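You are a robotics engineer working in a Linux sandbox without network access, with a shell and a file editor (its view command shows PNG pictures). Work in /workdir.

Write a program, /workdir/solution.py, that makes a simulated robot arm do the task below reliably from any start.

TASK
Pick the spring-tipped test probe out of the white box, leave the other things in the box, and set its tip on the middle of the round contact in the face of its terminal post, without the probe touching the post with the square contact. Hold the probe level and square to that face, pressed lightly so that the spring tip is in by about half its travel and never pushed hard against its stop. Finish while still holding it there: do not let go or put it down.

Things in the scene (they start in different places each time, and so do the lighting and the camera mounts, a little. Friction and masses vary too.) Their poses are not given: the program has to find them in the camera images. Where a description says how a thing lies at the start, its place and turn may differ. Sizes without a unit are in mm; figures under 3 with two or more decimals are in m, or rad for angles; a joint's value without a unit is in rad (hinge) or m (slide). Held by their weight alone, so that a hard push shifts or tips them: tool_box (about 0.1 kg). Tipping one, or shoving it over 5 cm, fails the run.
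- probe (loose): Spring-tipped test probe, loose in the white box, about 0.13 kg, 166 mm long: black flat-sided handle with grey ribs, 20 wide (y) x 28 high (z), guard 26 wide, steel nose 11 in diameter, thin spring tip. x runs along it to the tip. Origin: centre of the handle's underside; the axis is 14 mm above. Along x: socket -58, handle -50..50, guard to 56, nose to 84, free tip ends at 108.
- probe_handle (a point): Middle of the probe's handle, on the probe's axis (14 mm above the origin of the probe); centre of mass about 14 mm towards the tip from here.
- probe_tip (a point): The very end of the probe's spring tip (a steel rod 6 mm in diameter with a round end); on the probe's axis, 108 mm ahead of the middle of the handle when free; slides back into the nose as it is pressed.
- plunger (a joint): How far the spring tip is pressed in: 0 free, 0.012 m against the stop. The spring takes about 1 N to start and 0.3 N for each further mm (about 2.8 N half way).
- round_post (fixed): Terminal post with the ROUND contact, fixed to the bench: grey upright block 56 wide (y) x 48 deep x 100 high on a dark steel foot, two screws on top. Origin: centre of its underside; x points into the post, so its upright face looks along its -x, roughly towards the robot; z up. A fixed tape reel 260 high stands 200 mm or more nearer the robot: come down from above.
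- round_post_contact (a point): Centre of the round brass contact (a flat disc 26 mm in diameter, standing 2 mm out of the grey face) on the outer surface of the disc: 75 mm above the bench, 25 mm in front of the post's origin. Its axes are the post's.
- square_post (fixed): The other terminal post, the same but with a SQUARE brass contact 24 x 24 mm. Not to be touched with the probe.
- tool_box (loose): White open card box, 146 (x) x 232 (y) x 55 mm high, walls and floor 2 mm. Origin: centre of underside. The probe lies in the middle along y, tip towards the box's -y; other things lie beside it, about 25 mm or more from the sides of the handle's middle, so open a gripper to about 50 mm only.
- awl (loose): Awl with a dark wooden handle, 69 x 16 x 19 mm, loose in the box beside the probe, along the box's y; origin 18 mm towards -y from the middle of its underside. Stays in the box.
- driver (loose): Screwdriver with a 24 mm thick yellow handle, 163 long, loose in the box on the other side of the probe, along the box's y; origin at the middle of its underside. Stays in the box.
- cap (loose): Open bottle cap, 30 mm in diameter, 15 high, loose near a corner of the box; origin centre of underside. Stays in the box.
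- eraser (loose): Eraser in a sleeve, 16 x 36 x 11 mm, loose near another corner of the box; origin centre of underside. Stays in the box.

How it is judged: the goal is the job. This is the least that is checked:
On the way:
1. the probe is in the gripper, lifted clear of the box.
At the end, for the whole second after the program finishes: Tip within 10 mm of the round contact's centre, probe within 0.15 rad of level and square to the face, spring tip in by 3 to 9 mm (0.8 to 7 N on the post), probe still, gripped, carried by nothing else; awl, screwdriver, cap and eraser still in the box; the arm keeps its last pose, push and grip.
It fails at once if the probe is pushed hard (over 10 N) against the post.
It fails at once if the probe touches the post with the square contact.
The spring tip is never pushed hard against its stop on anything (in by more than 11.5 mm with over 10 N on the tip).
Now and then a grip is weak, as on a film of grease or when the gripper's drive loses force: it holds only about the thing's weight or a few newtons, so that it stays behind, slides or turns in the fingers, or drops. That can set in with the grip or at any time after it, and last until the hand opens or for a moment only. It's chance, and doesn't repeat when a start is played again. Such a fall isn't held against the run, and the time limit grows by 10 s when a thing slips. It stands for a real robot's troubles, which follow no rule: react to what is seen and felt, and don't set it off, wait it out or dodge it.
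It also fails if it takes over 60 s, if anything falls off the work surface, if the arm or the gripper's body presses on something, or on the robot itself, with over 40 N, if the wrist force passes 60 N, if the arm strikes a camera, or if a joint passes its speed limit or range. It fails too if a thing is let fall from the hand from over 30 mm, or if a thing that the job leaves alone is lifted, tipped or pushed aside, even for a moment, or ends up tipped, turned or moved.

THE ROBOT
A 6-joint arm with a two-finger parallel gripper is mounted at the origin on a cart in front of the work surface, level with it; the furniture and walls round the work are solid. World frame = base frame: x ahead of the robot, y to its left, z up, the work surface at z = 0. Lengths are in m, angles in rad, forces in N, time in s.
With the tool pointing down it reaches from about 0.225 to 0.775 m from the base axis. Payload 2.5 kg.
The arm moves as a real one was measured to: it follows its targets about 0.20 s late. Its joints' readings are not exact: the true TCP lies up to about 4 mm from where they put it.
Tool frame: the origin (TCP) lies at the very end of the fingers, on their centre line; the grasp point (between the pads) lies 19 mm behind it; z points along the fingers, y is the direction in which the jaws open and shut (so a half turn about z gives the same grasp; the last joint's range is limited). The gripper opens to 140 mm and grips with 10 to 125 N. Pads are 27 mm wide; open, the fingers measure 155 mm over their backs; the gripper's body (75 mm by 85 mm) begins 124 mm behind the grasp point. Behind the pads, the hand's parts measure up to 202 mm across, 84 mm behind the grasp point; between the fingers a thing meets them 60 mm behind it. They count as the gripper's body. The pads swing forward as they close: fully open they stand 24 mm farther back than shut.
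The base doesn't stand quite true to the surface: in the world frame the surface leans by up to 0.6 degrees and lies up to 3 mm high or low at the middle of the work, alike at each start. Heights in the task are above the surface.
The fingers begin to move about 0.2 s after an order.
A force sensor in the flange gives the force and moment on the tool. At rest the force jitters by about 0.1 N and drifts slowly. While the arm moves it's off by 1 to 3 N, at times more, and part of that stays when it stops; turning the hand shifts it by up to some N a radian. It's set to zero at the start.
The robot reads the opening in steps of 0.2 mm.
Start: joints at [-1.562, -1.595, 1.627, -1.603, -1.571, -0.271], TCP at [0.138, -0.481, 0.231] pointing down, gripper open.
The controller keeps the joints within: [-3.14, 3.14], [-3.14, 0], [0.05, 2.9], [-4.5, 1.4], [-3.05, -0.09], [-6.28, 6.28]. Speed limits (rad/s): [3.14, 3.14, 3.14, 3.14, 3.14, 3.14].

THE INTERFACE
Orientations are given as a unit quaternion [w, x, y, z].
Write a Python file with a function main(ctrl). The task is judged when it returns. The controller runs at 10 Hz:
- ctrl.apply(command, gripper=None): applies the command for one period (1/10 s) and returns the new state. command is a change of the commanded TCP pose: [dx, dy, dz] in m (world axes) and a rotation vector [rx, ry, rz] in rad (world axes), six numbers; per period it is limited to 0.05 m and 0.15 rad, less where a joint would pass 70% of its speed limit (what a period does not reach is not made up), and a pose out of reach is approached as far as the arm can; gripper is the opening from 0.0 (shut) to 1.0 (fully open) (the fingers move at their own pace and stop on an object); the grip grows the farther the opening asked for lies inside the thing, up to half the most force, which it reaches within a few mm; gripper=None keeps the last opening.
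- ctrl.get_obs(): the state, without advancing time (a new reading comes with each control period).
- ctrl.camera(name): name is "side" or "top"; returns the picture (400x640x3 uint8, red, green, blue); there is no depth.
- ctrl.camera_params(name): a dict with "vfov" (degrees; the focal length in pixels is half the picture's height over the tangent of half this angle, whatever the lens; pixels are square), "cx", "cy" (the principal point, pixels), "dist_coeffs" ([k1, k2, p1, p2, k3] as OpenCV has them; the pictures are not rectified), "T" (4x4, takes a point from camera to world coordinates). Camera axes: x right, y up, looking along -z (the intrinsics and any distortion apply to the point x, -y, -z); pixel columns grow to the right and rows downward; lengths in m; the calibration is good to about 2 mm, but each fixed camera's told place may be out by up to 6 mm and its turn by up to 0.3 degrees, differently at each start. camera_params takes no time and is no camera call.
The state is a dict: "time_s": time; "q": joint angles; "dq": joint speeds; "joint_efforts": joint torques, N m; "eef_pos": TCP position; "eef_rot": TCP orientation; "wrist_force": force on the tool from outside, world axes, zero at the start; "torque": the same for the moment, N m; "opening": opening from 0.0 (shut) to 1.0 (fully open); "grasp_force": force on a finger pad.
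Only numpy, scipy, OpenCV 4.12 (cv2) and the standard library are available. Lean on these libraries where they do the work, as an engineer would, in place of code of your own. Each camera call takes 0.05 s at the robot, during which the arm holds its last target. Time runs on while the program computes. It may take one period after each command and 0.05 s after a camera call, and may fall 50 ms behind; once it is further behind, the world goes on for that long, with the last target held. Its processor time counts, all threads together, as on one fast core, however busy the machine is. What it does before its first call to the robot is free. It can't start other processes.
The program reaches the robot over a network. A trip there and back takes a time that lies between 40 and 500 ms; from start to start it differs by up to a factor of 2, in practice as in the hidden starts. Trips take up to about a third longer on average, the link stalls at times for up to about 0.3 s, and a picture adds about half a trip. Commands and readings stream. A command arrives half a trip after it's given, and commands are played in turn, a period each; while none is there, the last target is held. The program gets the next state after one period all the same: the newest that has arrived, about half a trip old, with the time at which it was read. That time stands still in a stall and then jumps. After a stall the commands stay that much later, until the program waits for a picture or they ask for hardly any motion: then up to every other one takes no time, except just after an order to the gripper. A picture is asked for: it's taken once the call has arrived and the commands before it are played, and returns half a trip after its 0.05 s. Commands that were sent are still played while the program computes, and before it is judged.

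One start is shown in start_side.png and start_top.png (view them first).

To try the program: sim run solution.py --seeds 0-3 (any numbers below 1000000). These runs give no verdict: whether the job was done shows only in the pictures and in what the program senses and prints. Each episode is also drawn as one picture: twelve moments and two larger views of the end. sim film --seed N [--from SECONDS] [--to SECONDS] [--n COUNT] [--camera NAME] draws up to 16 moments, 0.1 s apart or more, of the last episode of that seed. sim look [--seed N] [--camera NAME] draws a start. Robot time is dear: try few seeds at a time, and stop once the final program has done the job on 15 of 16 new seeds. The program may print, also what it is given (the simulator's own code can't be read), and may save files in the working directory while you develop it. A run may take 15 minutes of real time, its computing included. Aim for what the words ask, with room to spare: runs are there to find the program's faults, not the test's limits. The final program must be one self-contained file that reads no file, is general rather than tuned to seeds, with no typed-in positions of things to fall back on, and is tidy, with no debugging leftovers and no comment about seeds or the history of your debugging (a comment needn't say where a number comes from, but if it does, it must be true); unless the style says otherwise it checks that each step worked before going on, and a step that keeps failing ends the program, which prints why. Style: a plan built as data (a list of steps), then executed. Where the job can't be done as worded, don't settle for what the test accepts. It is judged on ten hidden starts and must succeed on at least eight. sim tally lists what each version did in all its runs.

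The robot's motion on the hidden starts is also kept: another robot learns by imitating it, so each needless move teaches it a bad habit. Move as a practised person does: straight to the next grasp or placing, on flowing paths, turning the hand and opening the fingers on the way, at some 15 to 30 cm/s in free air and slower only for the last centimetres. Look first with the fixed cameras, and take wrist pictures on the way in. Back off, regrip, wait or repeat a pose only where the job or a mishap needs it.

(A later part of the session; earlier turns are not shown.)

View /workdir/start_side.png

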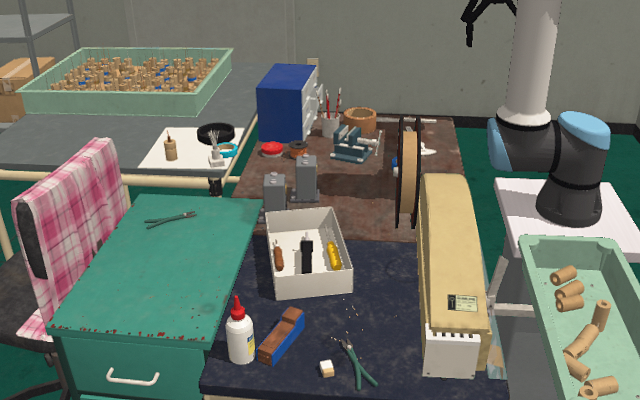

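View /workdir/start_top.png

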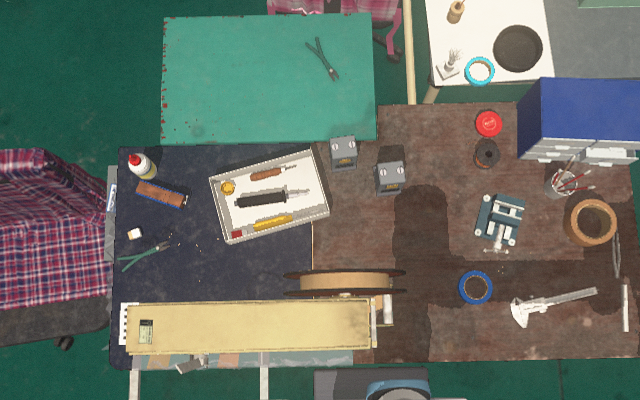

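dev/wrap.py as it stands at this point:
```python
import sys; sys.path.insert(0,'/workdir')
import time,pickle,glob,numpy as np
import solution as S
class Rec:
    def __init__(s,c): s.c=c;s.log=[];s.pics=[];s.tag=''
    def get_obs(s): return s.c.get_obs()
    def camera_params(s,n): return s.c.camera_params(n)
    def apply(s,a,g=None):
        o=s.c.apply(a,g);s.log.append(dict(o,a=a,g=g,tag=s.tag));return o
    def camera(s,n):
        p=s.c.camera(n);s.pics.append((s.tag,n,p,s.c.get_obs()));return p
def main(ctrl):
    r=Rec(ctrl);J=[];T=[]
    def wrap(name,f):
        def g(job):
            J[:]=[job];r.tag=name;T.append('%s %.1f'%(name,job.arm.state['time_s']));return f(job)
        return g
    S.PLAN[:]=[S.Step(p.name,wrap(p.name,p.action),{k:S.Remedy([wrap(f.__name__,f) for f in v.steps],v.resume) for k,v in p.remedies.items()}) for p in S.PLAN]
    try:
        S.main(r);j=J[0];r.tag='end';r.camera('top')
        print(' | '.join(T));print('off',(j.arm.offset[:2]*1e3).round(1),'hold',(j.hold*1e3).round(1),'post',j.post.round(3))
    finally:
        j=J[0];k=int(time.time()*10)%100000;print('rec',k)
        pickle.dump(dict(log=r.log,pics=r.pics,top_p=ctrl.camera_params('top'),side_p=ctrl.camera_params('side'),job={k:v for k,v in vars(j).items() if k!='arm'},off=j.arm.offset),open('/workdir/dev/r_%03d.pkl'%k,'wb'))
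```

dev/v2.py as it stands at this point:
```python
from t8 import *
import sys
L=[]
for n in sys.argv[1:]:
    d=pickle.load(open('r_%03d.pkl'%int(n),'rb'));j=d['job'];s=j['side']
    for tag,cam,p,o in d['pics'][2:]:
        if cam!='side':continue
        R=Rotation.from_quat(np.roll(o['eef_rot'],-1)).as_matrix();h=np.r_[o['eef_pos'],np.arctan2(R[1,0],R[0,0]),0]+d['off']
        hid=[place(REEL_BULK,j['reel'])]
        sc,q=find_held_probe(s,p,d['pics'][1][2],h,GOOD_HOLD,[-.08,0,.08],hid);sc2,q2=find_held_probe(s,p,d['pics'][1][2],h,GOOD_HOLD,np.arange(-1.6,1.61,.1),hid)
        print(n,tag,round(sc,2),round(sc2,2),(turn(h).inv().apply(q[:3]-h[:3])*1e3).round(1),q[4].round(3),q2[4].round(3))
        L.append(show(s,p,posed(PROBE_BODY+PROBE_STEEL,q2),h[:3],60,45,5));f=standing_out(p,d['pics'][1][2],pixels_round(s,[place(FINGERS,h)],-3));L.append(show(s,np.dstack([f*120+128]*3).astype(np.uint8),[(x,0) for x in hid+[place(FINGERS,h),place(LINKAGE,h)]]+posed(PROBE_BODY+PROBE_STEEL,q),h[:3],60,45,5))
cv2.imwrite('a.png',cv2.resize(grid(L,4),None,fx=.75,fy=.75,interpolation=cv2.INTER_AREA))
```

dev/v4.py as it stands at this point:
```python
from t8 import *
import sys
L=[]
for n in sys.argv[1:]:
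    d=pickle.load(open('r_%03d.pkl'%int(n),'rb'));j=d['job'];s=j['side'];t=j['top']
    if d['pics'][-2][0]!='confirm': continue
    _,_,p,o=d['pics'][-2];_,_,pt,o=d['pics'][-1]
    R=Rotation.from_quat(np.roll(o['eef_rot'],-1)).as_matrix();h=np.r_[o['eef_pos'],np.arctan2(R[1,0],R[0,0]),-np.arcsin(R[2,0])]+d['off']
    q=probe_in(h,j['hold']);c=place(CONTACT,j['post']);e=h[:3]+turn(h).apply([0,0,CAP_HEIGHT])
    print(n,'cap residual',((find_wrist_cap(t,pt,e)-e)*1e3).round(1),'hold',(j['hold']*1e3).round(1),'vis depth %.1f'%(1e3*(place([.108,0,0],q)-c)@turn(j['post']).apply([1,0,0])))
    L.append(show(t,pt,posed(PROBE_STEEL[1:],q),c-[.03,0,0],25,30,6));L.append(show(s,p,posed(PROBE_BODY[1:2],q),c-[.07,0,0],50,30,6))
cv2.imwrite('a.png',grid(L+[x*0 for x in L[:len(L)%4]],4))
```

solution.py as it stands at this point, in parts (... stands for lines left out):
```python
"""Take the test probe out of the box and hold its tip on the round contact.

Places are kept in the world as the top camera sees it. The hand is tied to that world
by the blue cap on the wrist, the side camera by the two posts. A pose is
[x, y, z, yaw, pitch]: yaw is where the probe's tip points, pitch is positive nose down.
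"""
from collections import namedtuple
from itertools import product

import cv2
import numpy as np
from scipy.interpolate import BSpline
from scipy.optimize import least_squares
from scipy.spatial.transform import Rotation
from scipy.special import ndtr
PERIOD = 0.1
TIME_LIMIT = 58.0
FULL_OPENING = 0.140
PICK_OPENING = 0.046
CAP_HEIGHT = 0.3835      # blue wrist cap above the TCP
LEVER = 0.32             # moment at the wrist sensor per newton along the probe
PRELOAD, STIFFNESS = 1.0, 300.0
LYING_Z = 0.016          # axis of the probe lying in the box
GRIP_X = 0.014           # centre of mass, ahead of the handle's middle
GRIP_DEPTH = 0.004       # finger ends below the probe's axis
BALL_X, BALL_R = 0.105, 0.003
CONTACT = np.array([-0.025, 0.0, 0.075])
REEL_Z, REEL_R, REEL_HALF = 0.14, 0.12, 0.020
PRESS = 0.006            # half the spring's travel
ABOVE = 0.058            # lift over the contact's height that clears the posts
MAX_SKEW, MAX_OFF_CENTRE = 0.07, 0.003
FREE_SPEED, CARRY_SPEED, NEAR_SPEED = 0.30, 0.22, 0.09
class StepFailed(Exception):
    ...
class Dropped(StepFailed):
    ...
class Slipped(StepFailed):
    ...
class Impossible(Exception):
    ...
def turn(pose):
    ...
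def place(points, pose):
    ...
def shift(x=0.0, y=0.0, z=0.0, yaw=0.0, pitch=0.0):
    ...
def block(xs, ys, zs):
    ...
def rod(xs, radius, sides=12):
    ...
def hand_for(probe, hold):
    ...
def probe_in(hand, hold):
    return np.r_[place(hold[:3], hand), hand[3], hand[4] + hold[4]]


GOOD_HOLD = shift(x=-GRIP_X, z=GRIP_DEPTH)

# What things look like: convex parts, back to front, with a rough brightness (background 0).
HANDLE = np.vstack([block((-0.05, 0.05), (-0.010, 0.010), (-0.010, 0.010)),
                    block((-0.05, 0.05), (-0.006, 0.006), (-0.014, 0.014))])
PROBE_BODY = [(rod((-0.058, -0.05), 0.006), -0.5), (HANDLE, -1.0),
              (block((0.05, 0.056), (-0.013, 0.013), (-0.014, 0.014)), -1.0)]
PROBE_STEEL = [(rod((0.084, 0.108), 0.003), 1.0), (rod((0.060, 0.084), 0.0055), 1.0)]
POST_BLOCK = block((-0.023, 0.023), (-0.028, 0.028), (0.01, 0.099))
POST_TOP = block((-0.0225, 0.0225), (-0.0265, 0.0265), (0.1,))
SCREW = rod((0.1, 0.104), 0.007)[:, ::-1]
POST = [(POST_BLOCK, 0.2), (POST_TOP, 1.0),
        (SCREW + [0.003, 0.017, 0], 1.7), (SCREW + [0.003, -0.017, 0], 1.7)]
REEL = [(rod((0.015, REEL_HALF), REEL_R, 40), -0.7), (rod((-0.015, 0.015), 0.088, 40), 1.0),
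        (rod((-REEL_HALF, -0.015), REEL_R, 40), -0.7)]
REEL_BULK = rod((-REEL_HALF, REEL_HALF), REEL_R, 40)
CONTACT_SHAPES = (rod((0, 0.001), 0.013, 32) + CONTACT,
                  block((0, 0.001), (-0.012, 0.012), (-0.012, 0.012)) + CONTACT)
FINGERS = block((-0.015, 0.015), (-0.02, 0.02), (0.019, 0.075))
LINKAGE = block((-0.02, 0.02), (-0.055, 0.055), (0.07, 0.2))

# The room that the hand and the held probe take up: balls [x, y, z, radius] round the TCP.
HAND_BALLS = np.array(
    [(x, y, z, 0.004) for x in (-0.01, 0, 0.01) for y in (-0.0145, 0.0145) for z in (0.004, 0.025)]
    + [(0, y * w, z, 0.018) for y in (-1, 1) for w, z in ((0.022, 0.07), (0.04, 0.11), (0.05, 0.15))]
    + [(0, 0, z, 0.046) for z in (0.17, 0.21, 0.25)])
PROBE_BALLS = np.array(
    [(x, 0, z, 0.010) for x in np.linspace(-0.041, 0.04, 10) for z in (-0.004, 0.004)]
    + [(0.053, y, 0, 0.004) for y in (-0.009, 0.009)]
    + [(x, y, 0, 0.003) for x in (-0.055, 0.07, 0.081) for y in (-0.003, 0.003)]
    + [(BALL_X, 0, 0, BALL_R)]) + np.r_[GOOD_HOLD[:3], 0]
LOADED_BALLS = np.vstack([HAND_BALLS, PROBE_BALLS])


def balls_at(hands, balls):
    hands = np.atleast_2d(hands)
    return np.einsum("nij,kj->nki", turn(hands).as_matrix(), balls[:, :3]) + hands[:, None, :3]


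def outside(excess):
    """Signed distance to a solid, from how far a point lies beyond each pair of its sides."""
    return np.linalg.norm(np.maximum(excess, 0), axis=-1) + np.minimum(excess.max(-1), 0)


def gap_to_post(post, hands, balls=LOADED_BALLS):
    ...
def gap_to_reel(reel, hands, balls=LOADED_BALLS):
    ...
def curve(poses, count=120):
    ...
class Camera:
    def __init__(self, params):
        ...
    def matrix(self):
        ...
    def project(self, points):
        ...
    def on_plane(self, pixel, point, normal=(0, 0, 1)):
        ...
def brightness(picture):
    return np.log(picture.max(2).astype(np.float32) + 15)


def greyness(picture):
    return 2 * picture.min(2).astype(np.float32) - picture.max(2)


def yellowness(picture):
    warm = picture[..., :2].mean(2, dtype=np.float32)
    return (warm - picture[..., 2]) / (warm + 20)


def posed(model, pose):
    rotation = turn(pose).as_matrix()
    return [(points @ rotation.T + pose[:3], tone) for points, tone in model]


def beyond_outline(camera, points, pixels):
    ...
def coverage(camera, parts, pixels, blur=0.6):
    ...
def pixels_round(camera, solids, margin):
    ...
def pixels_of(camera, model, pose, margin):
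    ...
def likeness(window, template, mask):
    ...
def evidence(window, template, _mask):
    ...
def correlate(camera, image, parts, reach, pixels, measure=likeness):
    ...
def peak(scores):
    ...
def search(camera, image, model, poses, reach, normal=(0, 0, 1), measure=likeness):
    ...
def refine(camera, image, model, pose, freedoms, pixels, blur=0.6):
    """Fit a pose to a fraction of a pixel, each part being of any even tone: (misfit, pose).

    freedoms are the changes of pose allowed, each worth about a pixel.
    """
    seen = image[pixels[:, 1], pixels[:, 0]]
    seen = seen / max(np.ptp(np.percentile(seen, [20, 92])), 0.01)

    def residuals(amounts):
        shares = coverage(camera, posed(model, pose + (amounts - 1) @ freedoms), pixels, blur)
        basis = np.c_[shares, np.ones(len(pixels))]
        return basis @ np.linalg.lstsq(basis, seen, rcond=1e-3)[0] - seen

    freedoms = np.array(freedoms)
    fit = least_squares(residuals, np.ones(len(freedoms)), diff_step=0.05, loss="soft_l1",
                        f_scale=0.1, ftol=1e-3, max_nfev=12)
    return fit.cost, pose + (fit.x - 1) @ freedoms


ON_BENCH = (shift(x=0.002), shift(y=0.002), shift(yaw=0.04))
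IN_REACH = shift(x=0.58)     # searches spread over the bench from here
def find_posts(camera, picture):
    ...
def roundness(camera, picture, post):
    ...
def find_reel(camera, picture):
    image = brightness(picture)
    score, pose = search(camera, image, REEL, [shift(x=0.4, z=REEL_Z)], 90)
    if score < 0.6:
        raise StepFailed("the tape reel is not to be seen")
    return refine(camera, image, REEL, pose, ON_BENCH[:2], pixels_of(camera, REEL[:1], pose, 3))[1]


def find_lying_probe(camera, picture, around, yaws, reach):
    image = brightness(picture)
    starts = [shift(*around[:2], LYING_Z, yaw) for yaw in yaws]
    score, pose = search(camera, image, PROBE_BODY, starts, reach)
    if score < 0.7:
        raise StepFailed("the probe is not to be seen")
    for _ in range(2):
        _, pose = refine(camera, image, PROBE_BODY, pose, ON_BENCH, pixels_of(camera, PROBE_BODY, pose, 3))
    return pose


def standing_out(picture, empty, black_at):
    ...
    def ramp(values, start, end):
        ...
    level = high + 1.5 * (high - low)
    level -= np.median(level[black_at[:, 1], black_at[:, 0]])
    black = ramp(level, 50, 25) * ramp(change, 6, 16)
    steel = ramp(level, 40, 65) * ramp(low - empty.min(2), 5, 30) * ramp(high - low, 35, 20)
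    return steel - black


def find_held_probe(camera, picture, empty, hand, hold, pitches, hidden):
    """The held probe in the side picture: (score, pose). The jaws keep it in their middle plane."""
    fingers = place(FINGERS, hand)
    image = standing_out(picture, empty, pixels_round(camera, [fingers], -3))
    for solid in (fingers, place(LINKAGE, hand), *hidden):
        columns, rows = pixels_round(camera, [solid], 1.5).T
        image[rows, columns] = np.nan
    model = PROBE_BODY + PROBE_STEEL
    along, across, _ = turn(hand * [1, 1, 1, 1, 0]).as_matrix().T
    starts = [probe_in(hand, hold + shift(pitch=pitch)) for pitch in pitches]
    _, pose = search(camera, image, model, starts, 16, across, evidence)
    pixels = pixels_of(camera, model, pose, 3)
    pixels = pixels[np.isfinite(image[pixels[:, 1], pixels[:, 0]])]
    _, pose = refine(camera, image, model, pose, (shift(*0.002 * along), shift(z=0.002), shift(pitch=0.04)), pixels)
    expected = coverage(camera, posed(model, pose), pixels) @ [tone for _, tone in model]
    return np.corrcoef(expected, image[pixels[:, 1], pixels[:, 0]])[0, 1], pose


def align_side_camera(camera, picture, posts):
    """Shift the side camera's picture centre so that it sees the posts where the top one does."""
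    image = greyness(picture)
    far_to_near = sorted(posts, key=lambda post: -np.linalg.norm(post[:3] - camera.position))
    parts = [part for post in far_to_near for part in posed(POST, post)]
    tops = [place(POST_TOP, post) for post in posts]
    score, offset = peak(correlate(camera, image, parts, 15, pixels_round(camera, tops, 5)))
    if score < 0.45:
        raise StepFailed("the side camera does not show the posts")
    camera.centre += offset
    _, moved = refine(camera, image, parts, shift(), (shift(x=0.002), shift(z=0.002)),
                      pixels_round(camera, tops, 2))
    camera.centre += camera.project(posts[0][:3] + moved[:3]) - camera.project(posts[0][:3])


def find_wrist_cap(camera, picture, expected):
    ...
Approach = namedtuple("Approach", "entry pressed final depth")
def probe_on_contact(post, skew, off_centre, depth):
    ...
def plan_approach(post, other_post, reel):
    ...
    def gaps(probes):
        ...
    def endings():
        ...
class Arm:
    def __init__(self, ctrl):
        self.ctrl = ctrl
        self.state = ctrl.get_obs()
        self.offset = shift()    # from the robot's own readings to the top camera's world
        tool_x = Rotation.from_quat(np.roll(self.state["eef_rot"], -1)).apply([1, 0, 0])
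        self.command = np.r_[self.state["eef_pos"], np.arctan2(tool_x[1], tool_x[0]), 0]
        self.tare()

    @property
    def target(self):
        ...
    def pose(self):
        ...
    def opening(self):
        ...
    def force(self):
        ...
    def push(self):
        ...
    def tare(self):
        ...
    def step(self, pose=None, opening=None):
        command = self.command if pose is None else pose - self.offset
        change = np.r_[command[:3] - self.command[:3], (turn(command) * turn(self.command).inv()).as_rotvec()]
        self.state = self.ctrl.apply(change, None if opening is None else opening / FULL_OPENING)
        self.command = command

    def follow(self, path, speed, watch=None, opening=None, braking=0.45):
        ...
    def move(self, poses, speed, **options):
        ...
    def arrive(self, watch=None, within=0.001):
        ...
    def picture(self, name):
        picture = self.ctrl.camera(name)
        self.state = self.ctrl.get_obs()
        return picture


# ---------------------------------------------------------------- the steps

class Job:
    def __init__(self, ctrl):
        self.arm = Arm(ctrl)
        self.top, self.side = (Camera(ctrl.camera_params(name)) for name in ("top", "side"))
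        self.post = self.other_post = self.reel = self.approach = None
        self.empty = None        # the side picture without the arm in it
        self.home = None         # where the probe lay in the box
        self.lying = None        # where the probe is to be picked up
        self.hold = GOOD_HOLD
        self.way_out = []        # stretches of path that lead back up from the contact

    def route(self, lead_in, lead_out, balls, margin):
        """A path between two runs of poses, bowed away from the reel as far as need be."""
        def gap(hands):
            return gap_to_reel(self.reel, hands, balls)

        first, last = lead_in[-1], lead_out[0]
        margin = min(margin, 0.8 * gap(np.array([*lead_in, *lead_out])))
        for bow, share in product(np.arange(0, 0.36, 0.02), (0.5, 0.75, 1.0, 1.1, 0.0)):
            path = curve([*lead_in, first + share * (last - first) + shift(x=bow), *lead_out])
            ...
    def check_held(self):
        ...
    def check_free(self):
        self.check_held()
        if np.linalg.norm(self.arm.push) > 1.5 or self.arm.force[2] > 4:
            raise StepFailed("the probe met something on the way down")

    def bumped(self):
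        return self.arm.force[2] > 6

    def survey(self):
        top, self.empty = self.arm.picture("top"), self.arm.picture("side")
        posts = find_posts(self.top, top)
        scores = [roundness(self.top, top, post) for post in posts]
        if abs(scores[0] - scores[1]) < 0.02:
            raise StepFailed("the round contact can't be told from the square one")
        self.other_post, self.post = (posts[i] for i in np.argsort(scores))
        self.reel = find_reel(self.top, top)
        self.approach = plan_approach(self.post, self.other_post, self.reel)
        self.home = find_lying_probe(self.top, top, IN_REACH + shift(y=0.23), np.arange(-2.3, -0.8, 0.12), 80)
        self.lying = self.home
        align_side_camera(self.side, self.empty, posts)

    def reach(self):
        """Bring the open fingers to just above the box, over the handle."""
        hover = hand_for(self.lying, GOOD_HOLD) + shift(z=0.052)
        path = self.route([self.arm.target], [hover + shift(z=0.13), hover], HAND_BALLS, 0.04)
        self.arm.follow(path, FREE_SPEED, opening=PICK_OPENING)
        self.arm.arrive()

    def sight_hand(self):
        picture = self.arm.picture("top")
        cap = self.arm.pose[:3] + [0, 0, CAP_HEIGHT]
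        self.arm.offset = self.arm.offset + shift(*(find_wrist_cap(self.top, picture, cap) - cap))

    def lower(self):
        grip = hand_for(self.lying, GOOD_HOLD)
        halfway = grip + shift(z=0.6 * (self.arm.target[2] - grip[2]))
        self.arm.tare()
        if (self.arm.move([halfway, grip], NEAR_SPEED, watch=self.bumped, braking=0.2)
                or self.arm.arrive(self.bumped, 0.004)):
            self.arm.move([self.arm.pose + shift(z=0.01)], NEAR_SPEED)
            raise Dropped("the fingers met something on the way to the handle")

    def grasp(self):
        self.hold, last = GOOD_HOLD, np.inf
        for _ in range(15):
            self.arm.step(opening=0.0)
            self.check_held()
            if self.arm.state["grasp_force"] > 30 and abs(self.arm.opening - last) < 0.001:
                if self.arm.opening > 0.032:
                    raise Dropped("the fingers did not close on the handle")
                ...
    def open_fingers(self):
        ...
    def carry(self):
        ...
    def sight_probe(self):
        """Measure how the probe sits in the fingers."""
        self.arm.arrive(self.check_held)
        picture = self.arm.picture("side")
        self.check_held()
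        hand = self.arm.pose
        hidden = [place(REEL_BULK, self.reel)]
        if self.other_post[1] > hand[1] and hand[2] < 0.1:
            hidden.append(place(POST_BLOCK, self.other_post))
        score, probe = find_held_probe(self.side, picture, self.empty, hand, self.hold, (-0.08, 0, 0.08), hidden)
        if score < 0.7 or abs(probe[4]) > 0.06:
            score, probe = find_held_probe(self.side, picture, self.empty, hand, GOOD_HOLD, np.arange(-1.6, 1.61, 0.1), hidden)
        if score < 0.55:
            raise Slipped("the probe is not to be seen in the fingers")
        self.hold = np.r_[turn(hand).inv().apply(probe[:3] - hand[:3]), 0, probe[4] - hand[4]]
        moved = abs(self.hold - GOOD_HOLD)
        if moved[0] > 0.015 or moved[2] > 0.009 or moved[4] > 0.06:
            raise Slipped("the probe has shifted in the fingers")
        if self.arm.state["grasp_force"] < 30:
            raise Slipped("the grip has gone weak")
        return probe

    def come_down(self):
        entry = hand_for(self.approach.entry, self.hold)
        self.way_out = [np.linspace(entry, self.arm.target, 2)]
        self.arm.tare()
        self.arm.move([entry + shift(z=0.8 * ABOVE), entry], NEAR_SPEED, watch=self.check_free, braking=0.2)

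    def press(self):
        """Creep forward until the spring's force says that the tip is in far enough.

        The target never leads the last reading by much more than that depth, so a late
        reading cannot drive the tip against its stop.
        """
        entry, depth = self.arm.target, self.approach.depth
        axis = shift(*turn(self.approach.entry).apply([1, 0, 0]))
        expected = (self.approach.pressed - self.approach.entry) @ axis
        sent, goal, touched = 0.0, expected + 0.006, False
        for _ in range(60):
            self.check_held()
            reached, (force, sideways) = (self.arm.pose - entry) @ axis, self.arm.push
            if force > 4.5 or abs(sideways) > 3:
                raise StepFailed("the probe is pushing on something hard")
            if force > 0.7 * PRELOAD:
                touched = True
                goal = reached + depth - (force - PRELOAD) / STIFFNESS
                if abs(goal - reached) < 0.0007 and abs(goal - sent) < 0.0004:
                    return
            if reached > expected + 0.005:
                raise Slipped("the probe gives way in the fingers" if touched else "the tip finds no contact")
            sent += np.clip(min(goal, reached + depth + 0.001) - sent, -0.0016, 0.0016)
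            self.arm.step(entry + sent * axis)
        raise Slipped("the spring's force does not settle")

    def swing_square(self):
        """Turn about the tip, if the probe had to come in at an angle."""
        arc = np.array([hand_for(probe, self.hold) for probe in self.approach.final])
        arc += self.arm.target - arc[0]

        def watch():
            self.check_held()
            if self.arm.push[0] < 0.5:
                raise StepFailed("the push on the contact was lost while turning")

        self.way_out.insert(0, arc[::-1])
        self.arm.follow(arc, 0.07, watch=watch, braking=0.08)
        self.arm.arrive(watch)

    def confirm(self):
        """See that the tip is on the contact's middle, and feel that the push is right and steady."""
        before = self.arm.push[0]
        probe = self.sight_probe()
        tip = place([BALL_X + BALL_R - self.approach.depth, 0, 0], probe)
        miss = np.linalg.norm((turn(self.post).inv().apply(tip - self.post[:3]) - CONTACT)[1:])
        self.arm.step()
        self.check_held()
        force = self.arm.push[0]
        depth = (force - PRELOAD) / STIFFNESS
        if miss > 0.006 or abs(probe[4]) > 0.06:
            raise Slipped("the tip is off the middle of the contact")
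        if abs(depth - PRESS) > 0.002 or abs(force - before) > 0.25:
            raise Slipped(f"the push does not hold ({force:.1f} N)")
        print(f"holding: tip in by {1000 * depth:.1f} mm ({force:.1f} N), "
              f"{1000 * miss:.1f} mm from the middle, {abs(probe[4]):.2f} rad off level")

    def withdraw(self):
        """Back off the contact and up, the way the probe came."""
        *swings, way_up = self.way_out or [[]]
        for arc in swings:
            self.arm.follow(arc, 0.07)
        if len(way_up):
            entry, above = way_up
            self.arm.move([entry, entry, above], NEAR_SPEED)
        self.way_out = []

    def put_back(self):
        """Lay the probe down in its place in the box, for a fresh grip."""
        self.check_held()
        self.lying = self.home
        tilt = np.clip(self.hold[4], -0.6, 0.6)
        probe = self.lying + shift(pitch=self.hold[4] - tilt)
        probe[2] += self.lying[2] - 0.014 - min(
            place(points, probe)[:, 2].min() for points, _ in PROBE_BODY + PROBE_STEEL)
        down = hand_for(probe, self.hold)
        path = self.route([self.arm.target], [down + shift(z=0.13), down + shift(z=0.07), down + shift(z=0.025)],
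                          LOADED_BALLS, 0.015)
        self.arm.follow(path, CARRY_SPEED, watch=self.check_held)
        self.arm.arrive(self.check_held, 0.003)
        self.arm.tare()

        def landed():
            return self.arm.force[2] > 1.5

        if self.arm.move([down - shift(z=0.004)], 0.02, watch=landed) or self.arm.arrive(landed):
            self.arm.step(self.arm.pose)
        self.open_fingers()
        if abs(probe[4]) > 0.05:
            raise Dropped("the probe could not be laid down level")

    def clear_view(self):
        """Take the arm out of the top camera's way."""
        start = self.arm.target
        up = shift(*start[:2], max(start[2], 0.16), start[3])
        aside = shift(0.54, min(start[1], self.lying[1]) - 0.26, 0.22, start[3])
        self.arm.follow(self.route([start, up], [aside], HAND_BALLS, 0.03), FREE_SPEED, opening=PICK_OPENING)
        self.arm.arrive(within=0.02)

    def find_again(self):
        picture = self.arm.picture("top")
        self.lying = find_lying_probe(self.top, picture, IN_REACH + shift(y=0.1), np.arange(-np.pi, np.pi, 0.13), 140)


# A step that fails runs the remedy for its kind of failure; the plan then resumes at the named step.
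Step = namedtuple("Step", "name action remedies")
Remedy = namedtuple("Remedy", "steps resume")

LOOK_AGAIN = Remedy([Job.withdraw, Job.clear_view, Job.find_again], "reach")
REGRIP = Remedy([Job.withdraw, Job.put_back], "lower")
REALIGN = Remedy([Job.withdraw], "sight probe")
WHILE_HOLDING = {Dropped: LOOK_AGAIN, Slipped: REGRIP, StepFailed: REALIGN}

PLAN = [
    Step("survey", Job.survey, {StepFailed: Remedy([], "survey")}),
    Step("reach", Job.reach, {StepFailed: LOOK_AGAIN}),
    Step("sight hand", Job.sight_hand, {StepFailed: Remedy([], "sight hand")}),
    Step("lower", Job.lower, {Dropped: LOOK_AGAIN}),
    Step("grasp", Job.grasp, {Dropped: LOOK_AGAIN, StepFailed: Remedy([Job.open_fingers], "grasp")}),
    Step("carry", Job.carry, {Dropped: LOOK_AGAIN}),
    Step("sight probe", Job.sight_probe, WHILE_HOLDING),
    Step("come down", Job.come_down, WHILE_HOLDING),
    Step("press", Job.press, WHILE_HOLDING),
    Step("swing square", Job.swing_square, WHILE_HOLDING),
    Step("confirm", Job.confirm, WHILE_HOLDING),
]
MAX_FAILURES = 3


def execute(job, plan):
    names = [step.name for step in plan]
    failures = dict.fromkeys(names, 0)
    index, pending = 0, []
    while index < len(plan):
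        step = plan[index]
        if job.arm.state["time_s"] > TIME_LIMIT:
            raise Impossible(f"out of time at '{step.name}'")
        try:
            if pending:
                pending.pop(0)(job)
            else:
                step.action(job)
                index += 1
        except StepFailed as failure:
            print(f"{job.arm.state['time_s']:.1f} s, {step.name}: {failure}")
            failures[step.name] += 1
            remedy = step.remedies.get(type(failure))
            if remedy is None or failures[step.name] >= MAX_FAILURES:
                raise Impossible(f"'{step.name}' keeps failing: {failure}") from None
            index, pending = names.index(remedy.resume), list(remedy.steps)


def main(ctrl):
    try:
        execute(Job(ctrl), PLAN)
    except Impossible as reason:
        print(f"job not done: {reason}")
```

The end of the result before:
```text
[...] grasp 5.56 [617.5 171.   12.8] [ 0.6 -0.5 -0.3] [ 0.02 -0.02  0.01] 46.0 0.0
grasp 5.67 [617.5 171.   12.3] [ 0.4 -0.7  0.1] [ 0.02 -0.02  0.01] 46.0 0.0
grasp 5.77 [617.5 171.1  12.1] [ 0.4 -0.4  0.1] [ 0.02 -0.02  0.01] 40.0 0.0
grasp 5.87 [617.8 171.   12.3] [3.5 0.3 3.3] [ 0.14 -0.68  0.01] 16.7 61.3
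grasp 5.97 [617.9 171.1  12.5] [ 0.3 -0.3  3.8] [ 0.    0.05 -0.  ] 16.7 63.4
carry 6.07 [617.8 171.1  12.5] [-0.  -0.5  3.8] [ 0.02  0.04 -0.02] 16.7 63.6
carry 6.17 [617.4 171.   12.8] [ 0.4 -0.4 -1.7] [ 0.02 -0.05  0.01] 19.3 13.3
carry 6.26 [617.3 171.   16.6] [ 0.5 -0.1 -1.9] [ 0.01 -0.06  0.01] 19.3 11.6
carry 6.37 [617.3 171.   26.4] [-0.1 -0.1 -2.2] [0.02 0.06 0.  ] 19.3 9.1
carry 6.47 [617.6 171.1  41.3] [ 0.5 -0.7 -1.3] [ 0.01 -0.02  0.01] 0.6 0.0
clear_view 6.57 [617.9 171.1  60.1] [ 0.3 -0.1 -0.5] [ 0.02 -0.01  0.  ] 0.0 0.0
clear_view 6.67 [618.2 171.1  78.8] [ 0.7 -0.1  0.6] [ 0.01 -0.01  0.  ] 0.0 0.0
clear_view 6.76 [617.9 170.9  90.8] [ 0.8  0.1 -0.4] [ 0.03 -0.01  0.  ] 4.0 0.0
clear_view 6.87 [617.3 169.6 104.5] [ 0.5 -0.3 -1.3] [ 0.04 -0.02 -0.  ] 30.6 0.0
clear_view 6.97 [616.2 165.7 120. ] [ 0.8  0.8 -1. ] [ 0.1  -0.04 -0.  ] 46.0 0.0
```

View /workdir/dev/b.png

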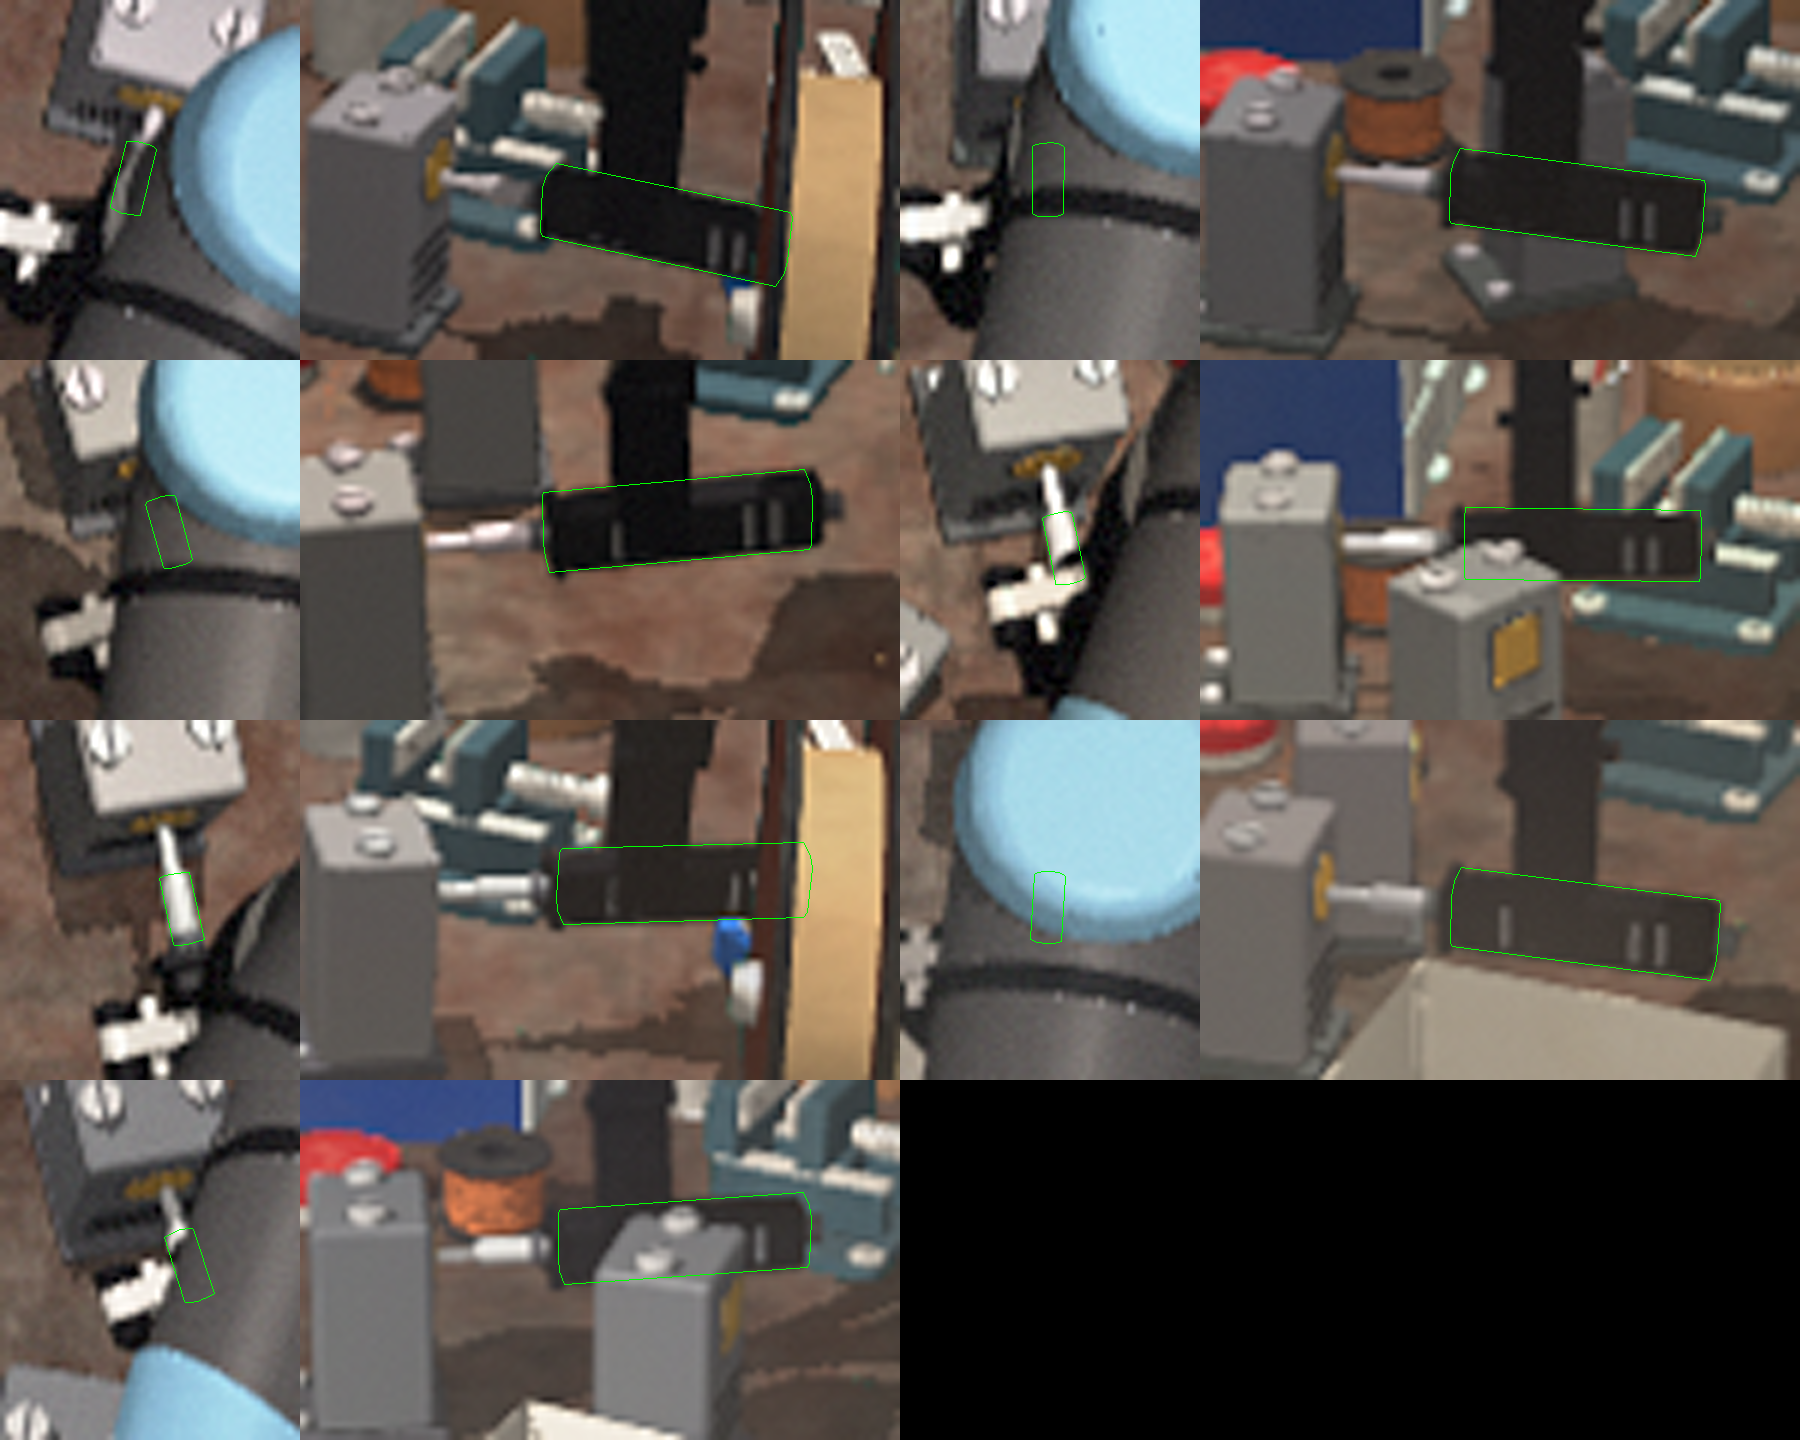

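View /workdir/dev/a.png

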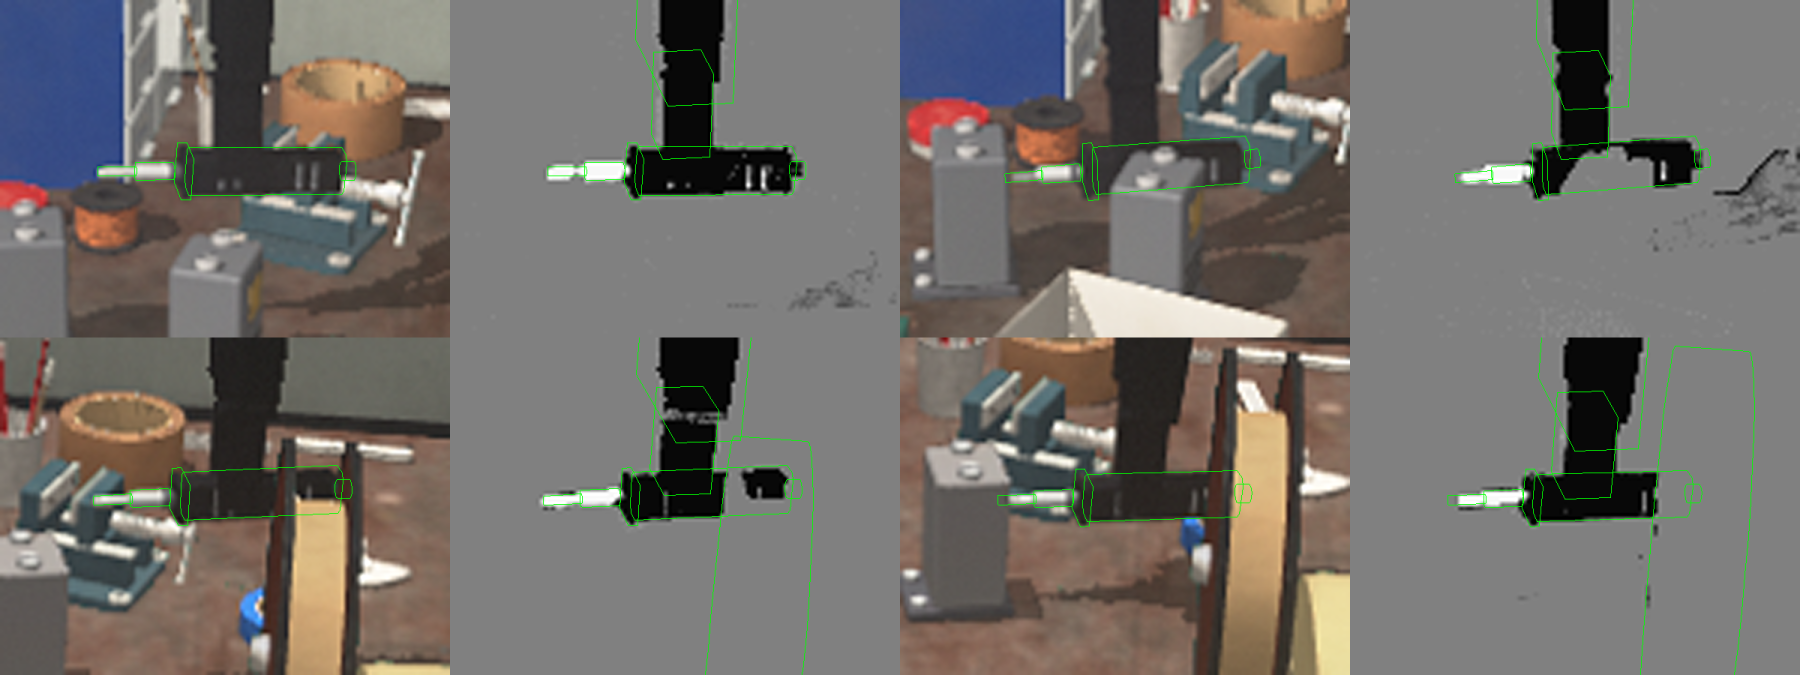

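```bash
cd /workdir; python3 - <<'E'
s=open('solution.py').read()
def rep(a,b,n=1):
    global s
    assert s.count(a)>=1,a
    s=s.replace(a,b)
def between(a,b,new):
    global s
    i=s.index(a);j=s.index(b,i) if b else len(s);s=s[:i]+new+s[j:]
rep("each part being of any even tone: (misfit, pose).","parts of one tone being of any even grey: (misfit, pose).")
rep("        basis = np.c_[shares, np.ones(len(pixels))]","        basis = np.c_[shares @ same_tone, np.ones(len(pixels))]")
rep("    seen = image[pixels[:, 1], pixels[:, 0]]\n","    tones = np.array([tone for _, tone in model])\n    same_tone = tones[:, None] == np.unique(tones)\n    seen = values_at(image, pixels)\n")
rep("image[pixels[:, 1], pixels[:, 0]]","values_at(image, pixels)")
rep("def posed(model","def values_at(image, pixels):\n    return image[pixels[:, 1], pixels[:, 0]]\n\n\ndef posed(model")
rep("def yellowness","""def unblackness(picture):
    high, low = picture.max(2).astype(np.float32), picture.min(2)
    return high + 1.5 * (high - low)


def yellowness""")
between("def find_lying_probe","def find_held_probe",'''def find_lying_probe(camera, image, model, around, yaws, reach):
    """The probe lying flat, in the top picture: (score, pose)."""
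    starts = [shift(*around[:3], yaw) for yaw in yaws]
    score, pose = search(camera, image, model, starts, reach)
    for _ in range(2):
        _, pose = refine(camera, image, model, pose, ON_BENCH, pixels_of(camera, model, pose, 3))
    return score, pose


def standing_out(picture, empty, black):
    """What differs from the empty scene: -1 where darker than black, +1 where steel grey, else 0."""
    def ramp(values, start, end):
        return np.clip((values - start) / (end - start), 0, 1)

    level, low = unblackness(picture) - black, picture.min(2).astype(np.float32)
    change = cv2.absdiff(picture, empty).max(2).astype(np.float32)
    dark = ramp(level, 25, 0) * ramp(change, 6, 16)
    steel = ramp(level, 15, 40) * ramp(low - empty.min(2), 5, 30) * ramp(picture.max(2) - low, 35, 20)
    return (steel - dark).astype(np.float32)


def black_level(camera, picture, solid):
    return np.median(values_at(unblackness(picture), pixels_round(camera, [solid], -2)))


''')
rep("standing_out(picture, empty, pixels_round(camera, [fingers], -3))","standing_out(picture, empty, black_level(camera, picture, fingers) + 25)")
rep("        self.tare()\n\n    @property","        self.trail = []          # the commands so far\n        self.tare()\n\n    @property")
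rep("        self.command = command\n","        self.command = command\n        self.trail.append(command)\n")
between("class Job:","    def route",'''class Job:
    def __init__(self, ctrl):
        self.arm = Arm(ctrl)
        self.top, self.side = (Camera(ctrl.camera_params(name)) for name in ("top", "side"))
        self.first_top = self.first_side = None      # pictures without the arm in them
        self.post = self.other_post = self.reel = self.approach = None
        self.home = None         # where the probe lay in the box
        self.lying = None        # where it is to be picked up
        self.strayed = False     # whether that is away from its place
        self.grip_shifts = cycle((0.0, -0.03, 0.022))
        self.hold = GOOD_HOLD
        self.way_in = None       # where in the arm's trail it began to come down to the post

''')
rep("import product","import cycle, product")
between("    def survey","    def reach",'''    def survey(self):
        top = self.first_top = self.arm.picture("top")
        self.first_side = self.arm.picture("side")
        posts = find_posts(self.top, top)
        scores = [roundness(self.top, top, post) for post in posts]
        if abs(scores[0] - scores[1]) < 0.02:
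            raise StepFailed("the round contact can't be told from the square one")
        self.other_post, self.post = (posts[i] for i in np.argsort(scores))
        self.reel = find_reel(self.top, top)
        self.approach = plan_approach(self.post, self.other_post, self.reel)
        score, self.home = find_lying_probe(self.top, brightness(top), PROBE_BODY, IN_REACH + shift(y=0.23, z=LYING_Z),
                                            np.arange(-2.3, -0.8, 0.12), 80)
        if score < 0.7:
            raise StepFailed("the probe is not to be seen in the box")
        self.lying = self.home
        align_side_camera(self.side, self.first_side, posts)

''')
rep("self.empty","self.first_side")
between("    def lower","    def grasp",'''    def lower(self):
        """Down round the handle; feeling the way if the probe has fallen among other things."""
        grip = hand_for(self.lying, GOOD_HOLD)
        halfway = grip + shift(z=0.6 * (self.arm.target[2] - grip[2]))
        self.arm.tare()
        if (self.arm.move([halfway, grip], 0.016 if self.strayed else NEAR_SPEED, watch=self.bumped, braking=0.2)
                or self.arm.arrive(self.bumped, 0.004)):
            self.arm.step(self.arm.pose + shift(z=0.003))
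            if self.arm.target[2] > grip[2] + 0.009:
                raise Dropped("the fingers met something on the way to the handle")

''')
between("        moved = abs(self.hold","        if self.arm.state[\"grasp_force\"] < 30:\n            raise Slipped",'''        if abs(self.hold[0] + GRIP_X) > 0.016 or not -0.003 < self.hold[2] < 0.016 or abs(self.hold[4]) > 0.07:
            raise Slipped("the probe has shifted in the fingers")
''')
rep("        self.way_out = [np.linspace(entry, self.arm.target, 2)]\n","        self.way_in = len(self.arm.trail) - 1\n")
rep("        self.way_out.insert(0, arc[::-1])\n","")
rep("        sent, goal, touched = 0.0, expected + 0.006, False\n","        sent, goal, touched = 0.0, expected + 0.006, False\n        self.arm.tare()\n")
rep("abs(depth - PRESS) > 0.002","abs(depth - PRESS) > 0.0025")
between("    def withdraw",None,'''    def withdraw(self):
        """Back off the contact and up, the way the probe came."""
        if self.way_in is not None:
            path, self.way_in = np.array(self.arm.trail[self.way_in:][::-1]) + self.arm.offset, None
            self.arm.follow(path, 0.06)

    def put_back(self):
        """Lay the probe down in its place in the box, for a fresh grip."""
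        self.lying, self.strayed = self.home, False
        probe = self.home + shift(pitch=self.hold[4] - np.clip(self.hold[4], -0.6, 0.6))
        probe[2] += self.home[2] - lowest_point(probe) + lowest_point(shift())
        down = hand_for(probe, self.hold) + shift(z=0.005)
        start = self.arm.target
        up = start + shift(z=max(0.12 - lowest_point(probe_in(start, self.hold)), 0))
        path = self.route([start, up], [down + shift(z=0.125), down + shift(z=0.08), down + shift(z=0.02)],
                          LOADED_BALLS, 0.015)
        self.arm.follow(path, CARRY_SPEED, watch=self.check_held)
        self.arm.tare()
        if self.arm.move([down], 0.025, watch=self.bumped) or self.arm.arrive(self.bumped, 0.003):
            self.arm.step(self.arm.pose)
        self.open_fingers()
        if abs(probe[4]) > 0.05:
            raise Dropped("the probe could not be laid down level")

    def clear_view(self):
        """Take the arm out of the top camera's way."""
        start = self.arm.target
        up = shift(*start[:2], max(start[2], 0.17), start[3])
        aside = shift(0.52, start[1] - 0.26, 0.23, start[3])
        self.arm.follow(self.route([start, up], [aside], HAND_BALLS, 0.03), FREE_SPEED, opening=PICK_OPENING)
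        self.arm.arrive(within=0.02)

    def find_again(self):
        """Look for the probe near its place in the box, then all over the bench."""
        picture = self.arm.picture("top")
        score, pose = find_lying_probe(self.top, brightness(picture), PROBE_BODY, self.home,
                                       self.home[3] + np.arange(-0.6, 0.61, 0.1), 25)
        if score < 0.8:
            black = black_level(self.top, self.first_top, place(HANDLE, self.home)) + 12
            score, pose = find_lying_probe(self.top, standing_out(picture, self.first_top, black), PROBE,
                                           IN_REACH + shift(y=0.08, z=LYING_Z), np.arange(-np.pi, np.pi, 0.15), 140)
        if score < 0.5:
            raise StepFailed("the probe is not to be seen")
        self.strayed = np.linalg.norm((pose - self.home) * [0.3, 0.3, 0, 0.05, 0]) > 0.005
        if self.strayed:
            # It may lie on its side or across a wall: reach deeper, and at a new spot each time.
            pose[:3] = place([next(self.grip_shifts), 0, -0.003], pose)
        grip = hand_for(pose, GOOD_HOLD)
        room = [gap_to_post(post, grip, OPEN_HAND_BALLS) for post in (self.post, self.other_post)]
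        if min(*room, gap_to_reel(self.reel, grip, OPEN_HAND_BALLS)) < 0:
            raise StepFailed("there is no room for the fingers where the probe lies")
        self.lying = pose


# ---------------------------------------------------------------- the plan

# A step that fails runs the remedy for that kind of failure; the plan then resumes at the step named.
Step = namedtuple("Step", "action remedies")
Remedy = namedtuple("Remedy", "actions resume")

LOOK_AGAIN = Remedy([Job.withdraw, Job.clear_view, Job.find_again], Job.reach)
REGRIP = Remedy([Job.withdraw, Job.put_back], Job.lower)
REALIGN = Remedy([Job.withdraw], Job.sight_probe)
WHILE_HOLDING = {Dropped: LOOK_AGAIN, Slipped: REGRIP, StepFailed: REALIGN}

PLAN = [
    Step(Job.survey, {StepFailed: Remedy([], Job.survey)}),
    Step(Job.reach, {StepFailed: Remedy([Job.find_again], Job.reach)}),
    Step(Job.sight_hand, {StepFailed: Remedy([], Job.sight_hand)}),
    Step(Job.lower, {Dropped: LOOK_AGAIN}),
    Step(Job.grasp, {Dropped: LOOK_AGAIN, StepFailed: Remedy([Job.open_fingers], Job.grasp)}),
    Step(Job.carry, {Dropped: LOOK_AGAIN}),
    Step(Job.sight_probe, WHILE_HOLDING),
    Step(Job.come_down, WHILE_HOLDING),
    Step(Job.press, WHILE_HOLDING),
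    Step(Job.swing_square, WHILE_HOLDING),
    Step(Job.confirm, WHILE_HOLDING),
]
MAX_FAILURES = 3


def execute(job, plan):
    actions = [step.action for step in plan]
    failures = Counter()
    index, pending = 0, []
    while index < len(plan):
        remedial = bool(pending)
        action = pending.pop(0) if remedial else actions[index]
        if job.arm.state["time_s"] > TIME_LIMIT:
            raise Impossible(f"out of time at {action.__name__}")
        try:
            action(job)
        except StepFailed as failure:
            print(f"{job.arm.state['time_s']:.1f} s, {action.__name__}: {failure}")
            failures[action] += 1
            remedy = plan[index].remedies.get(type(failure))
            if remedy is None or failures[action] >= MAX_FAILURES:
                raise Impossible(f"gave up at {action.__name__}: {failure}") from None
            index, pending = actions.index(remedy.resume), list(remedy.actions)
        else:
            if not remedial:
                index += 1


def main(ctrl):
    try:
        execute(Job(ctrl), PLAN)
    except Impossible as reason:
        print(f"job not done: {reason}")
''')
rep("import namedtuple","import Counter, namedtuple")
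rep("PROBE_STEEL = [(rod((0.084, 0.108), 0.003), 1.0), (rod((0.060, 0.084), 0.0055), 1.0)]","PROBE = PROBE_BODY + [(rod((0.084, 0.108), 0.003), 1.0), (rod((0.060, 0.084), 0.0055), 1.0)]")
rep("    model = PROBE_BODY + PROBE_STEEL\n","")
i=s.index("def find_held_probe");j=s.index("def align_side");s=s[:i]+s[i:j].replace("model","PROBE")+s[j:]
rep("LOADED_BALLS = np.vstack([HAND_BALLS, PROBE_BALLS])\n","""LOADED_BALLS = np.vstack([HAND_BALLS, PROBE_BALLS])
OPEN_HAND_BALLS = HAND_BALLS + np.sign(HAND_BALLS) * [0, PICK_OPENING / 2 - 0.01, 0, 0]


def lowest_point(probe):
    return min(place(points, probe)[:, 2].min() for points, _ in PROBE)
""")
open('solution.py','w').write(s)

s=open('dev/wrap.py').read()
between("    S.PLAN[:]=","    try:",'''    W={}
    def w(f):
        if f not in W: W[f]=wrap(f.__name__,f);W[f].__name__=f.__name__
        return W[f]
    S.PLAN[:]=[S.Step(w(p.action),{k:S.Remedy([w(f) for f in v.actions],w(v.resume)) for k,v in p.remedies.items()}) for p in S.PLAN]
''')
rep("if k!='arm'","if k not in('arm','grip_shifts')")
rep("        o=s.c.apply(a,g)","        s.n[s.tag]=s.n.get(s.tag,0)+1;g=FAULT(s,g)\n        o=s.c.apply(a,g)");rep("s.tag=''","s.tag='';s.n={}")
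rep("class Rec:","FAULT=lambda s,g:g\nclass Rec:")
open('dev/wrap.py','w').write(s)
E
sed -i 's/PROBE_BODY+PROBE_STEEL/PROBE/g; s/PROBE_STEEL\[1:\]/PROBE[4:]/; s/pixels_round(s,\[place(FINGERS,h)\],-3)/black_level(s,p,place(FINGERS,h))+25/' dev/v2.py dev/v4.py
cd dev; python3 v2.py 25639 25631 3 26220
cat > f_drop.py <<'E'
import sys; sys.path.insert(0,'/workdir/dev')
import wrap,random
N=random.choice([13,17,21,25]);print('drop at',N)
def F(s,g):
    if s.tag=='carry' and s.n['carry']==N: return .3
    if s.tag=='carry' and s.n['carry']==N+3: return 0.
    return g
wrap.FAULT=F
main=wrap.main
E
cd ..; sim run dev/f_drop.py --seeds 4-5; sim run dev/f_drop.py --seeds 7-8
```

```text
25639 sight probe 0.89 0.89 [-18.5   0.    6.7] -0.001 -0.001
25639 confirm 0.88 0.88 [-19.6  -0.    6.9] 0.005 0.005
25631 sight probe 0.93 0.93 [-18.8   0.    7. ] 0.008 0.008
25631 confirm 0.92 0.92 [-19.4  -0.    7.4] 0.001 0.001
3 sight probe 0.9 0.9 [-18.6  -0.    8.6] 0.007 0.007
3 sight probe 0.91 0.84 [-15.9  -0.   22.2] -0.275 -0.278
3 sight probe 0.9 0.84 [-18.6   0.   22.8] -0.277 -0.287
26220 sight probe 0.9 0.9 [-23.6   0.    0. ] -0.054 -0.055
26220 confirm 0.71 0.71 [-25.1   0.    2.2] 0.02 0.02
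seed 4: ran (42.76 s, 2.16 s of it while the program computed)
  peaks (forces smoothed over 0.04 s; joint_speed as a share of its limit): {'wrist_N': 8.87, 'joint_speed': 0.36}
  printed:
    drop at 21
    9.0 s, carry: the probe has left the fingers
    18.3 s, carry: the probe has left the fingers
    28.9 s, sight_probe: the probe has shifted in the fingers
    holding: tip in by 5.7 mm (2.7 N), 0.5 mm from the middle, 0.00 rad off level
    survey 0.0 | reach 0.2 | sight_hand 4.6 | lower 4.8 | grasp 5.8 | carry 6.3 | withdraw 9.0 | clear_view 9.0 | find_again 10.5 | reach 10.6 | sight_hand 13.5 | lower 13.7 | grasp 17.1 | carry 17.7 | withdraw 18.3 | clear_view 18.3 | find_again 20.0 | reach 20.2 | sight_hand 23.0 | lower 23.2 | grasp 26.5 | carry 27.1 | sight_probe 28.4 | withdraw 28.9 | put_back 28.9 | lower 33.3 | grasp 34.1 | carry 34.7 | sight_probe 37.6 | come_down 38.3 | press 39.3 | swing_square 41.0 | confirm 41.0
    off [-6.9  3. ] hold [-13.8  -0.    8.6   0.   10.5] post [ 0.685 -0.062  0.    -0.101  0.   ]
    rec 28328
seed 5: stopped at 13.99 s: the force at the wrist passed 60 N (13.99 s, 1.21 s of it while the program computed)
  peaks (forces smoothed over 0.04 s; joint_speed as a share of its limit): {'wrist_N': 60.67, 'joint_speed': 0.45}
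  printed:
    drop at 17
    9.1 s, carry: the probe has left the fingers
    rec 27894
seed 4 drawn, picture: /workdir/pics/film_29_4.png
seed 5 drawn, picture: /workdir/pics/film_29_5.png
2 run
seed 7: stopped at 17.34 s: the force at the wrist passed 60 N (17.34 s, 1.4 s of it while the program computed)
  peaks (forces smoothed over 0.04 s; joint_speed as a share of its limit): {'wrist_N': 60.83, 'joint_speed': 0.36}
  printed:
    drop at 17
    8.8 s, carry: the probe has left the fingers
    rec 28681
seed 8: ran (25.03 s, 3.92 s of it while the program computed)
  peaks (forces smoothed over 0.04 s; joint_speed as a share of its limit): {'wrist_N': 6.06, 'joint_speed': 0.31}
  printed:
    drop at 17
    8.8 s, carry: the probe has left the fingers
    10.6 s, find_again: there is no room for the fingers where the probe lies
    19.9 s, carry: the probe has left the fingers
    22.0 s, find_again: there is no room for the fingers where the probe lies
    22.8 s, find_again: there is no room for the fingers where the probe lies
    job not done: gave up at find_again: there is no room for the fingers where the probe lies
    survey 0.0 | reach 0.2 | sight_hand 4.7 | lower 5.0 | grasp 6.0 | carry 6.5 | withdraw 8.8 | clear_view 8.8 | find_again 10.4 | find_again 10.6 | reach 11.8 | sight_hand 15.2 | lower 15.3 | grasp 18.8 | carry 19.4 | withdraw 19.9 | clear_view 19.9 | find_again 21.8 | find_again 22.0
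    off [-1.1 -2.1] hold [-14.   0.   4.   0.   0.] post [ 0.7   -0.152  0.     0.062  0.   ]
    rec 28863
seed 7 drawn, picture: /workdir/pics/film_31_7.png
seed 8 drawn, picture: /workdir/pics/film_31_8.png
2 run
```

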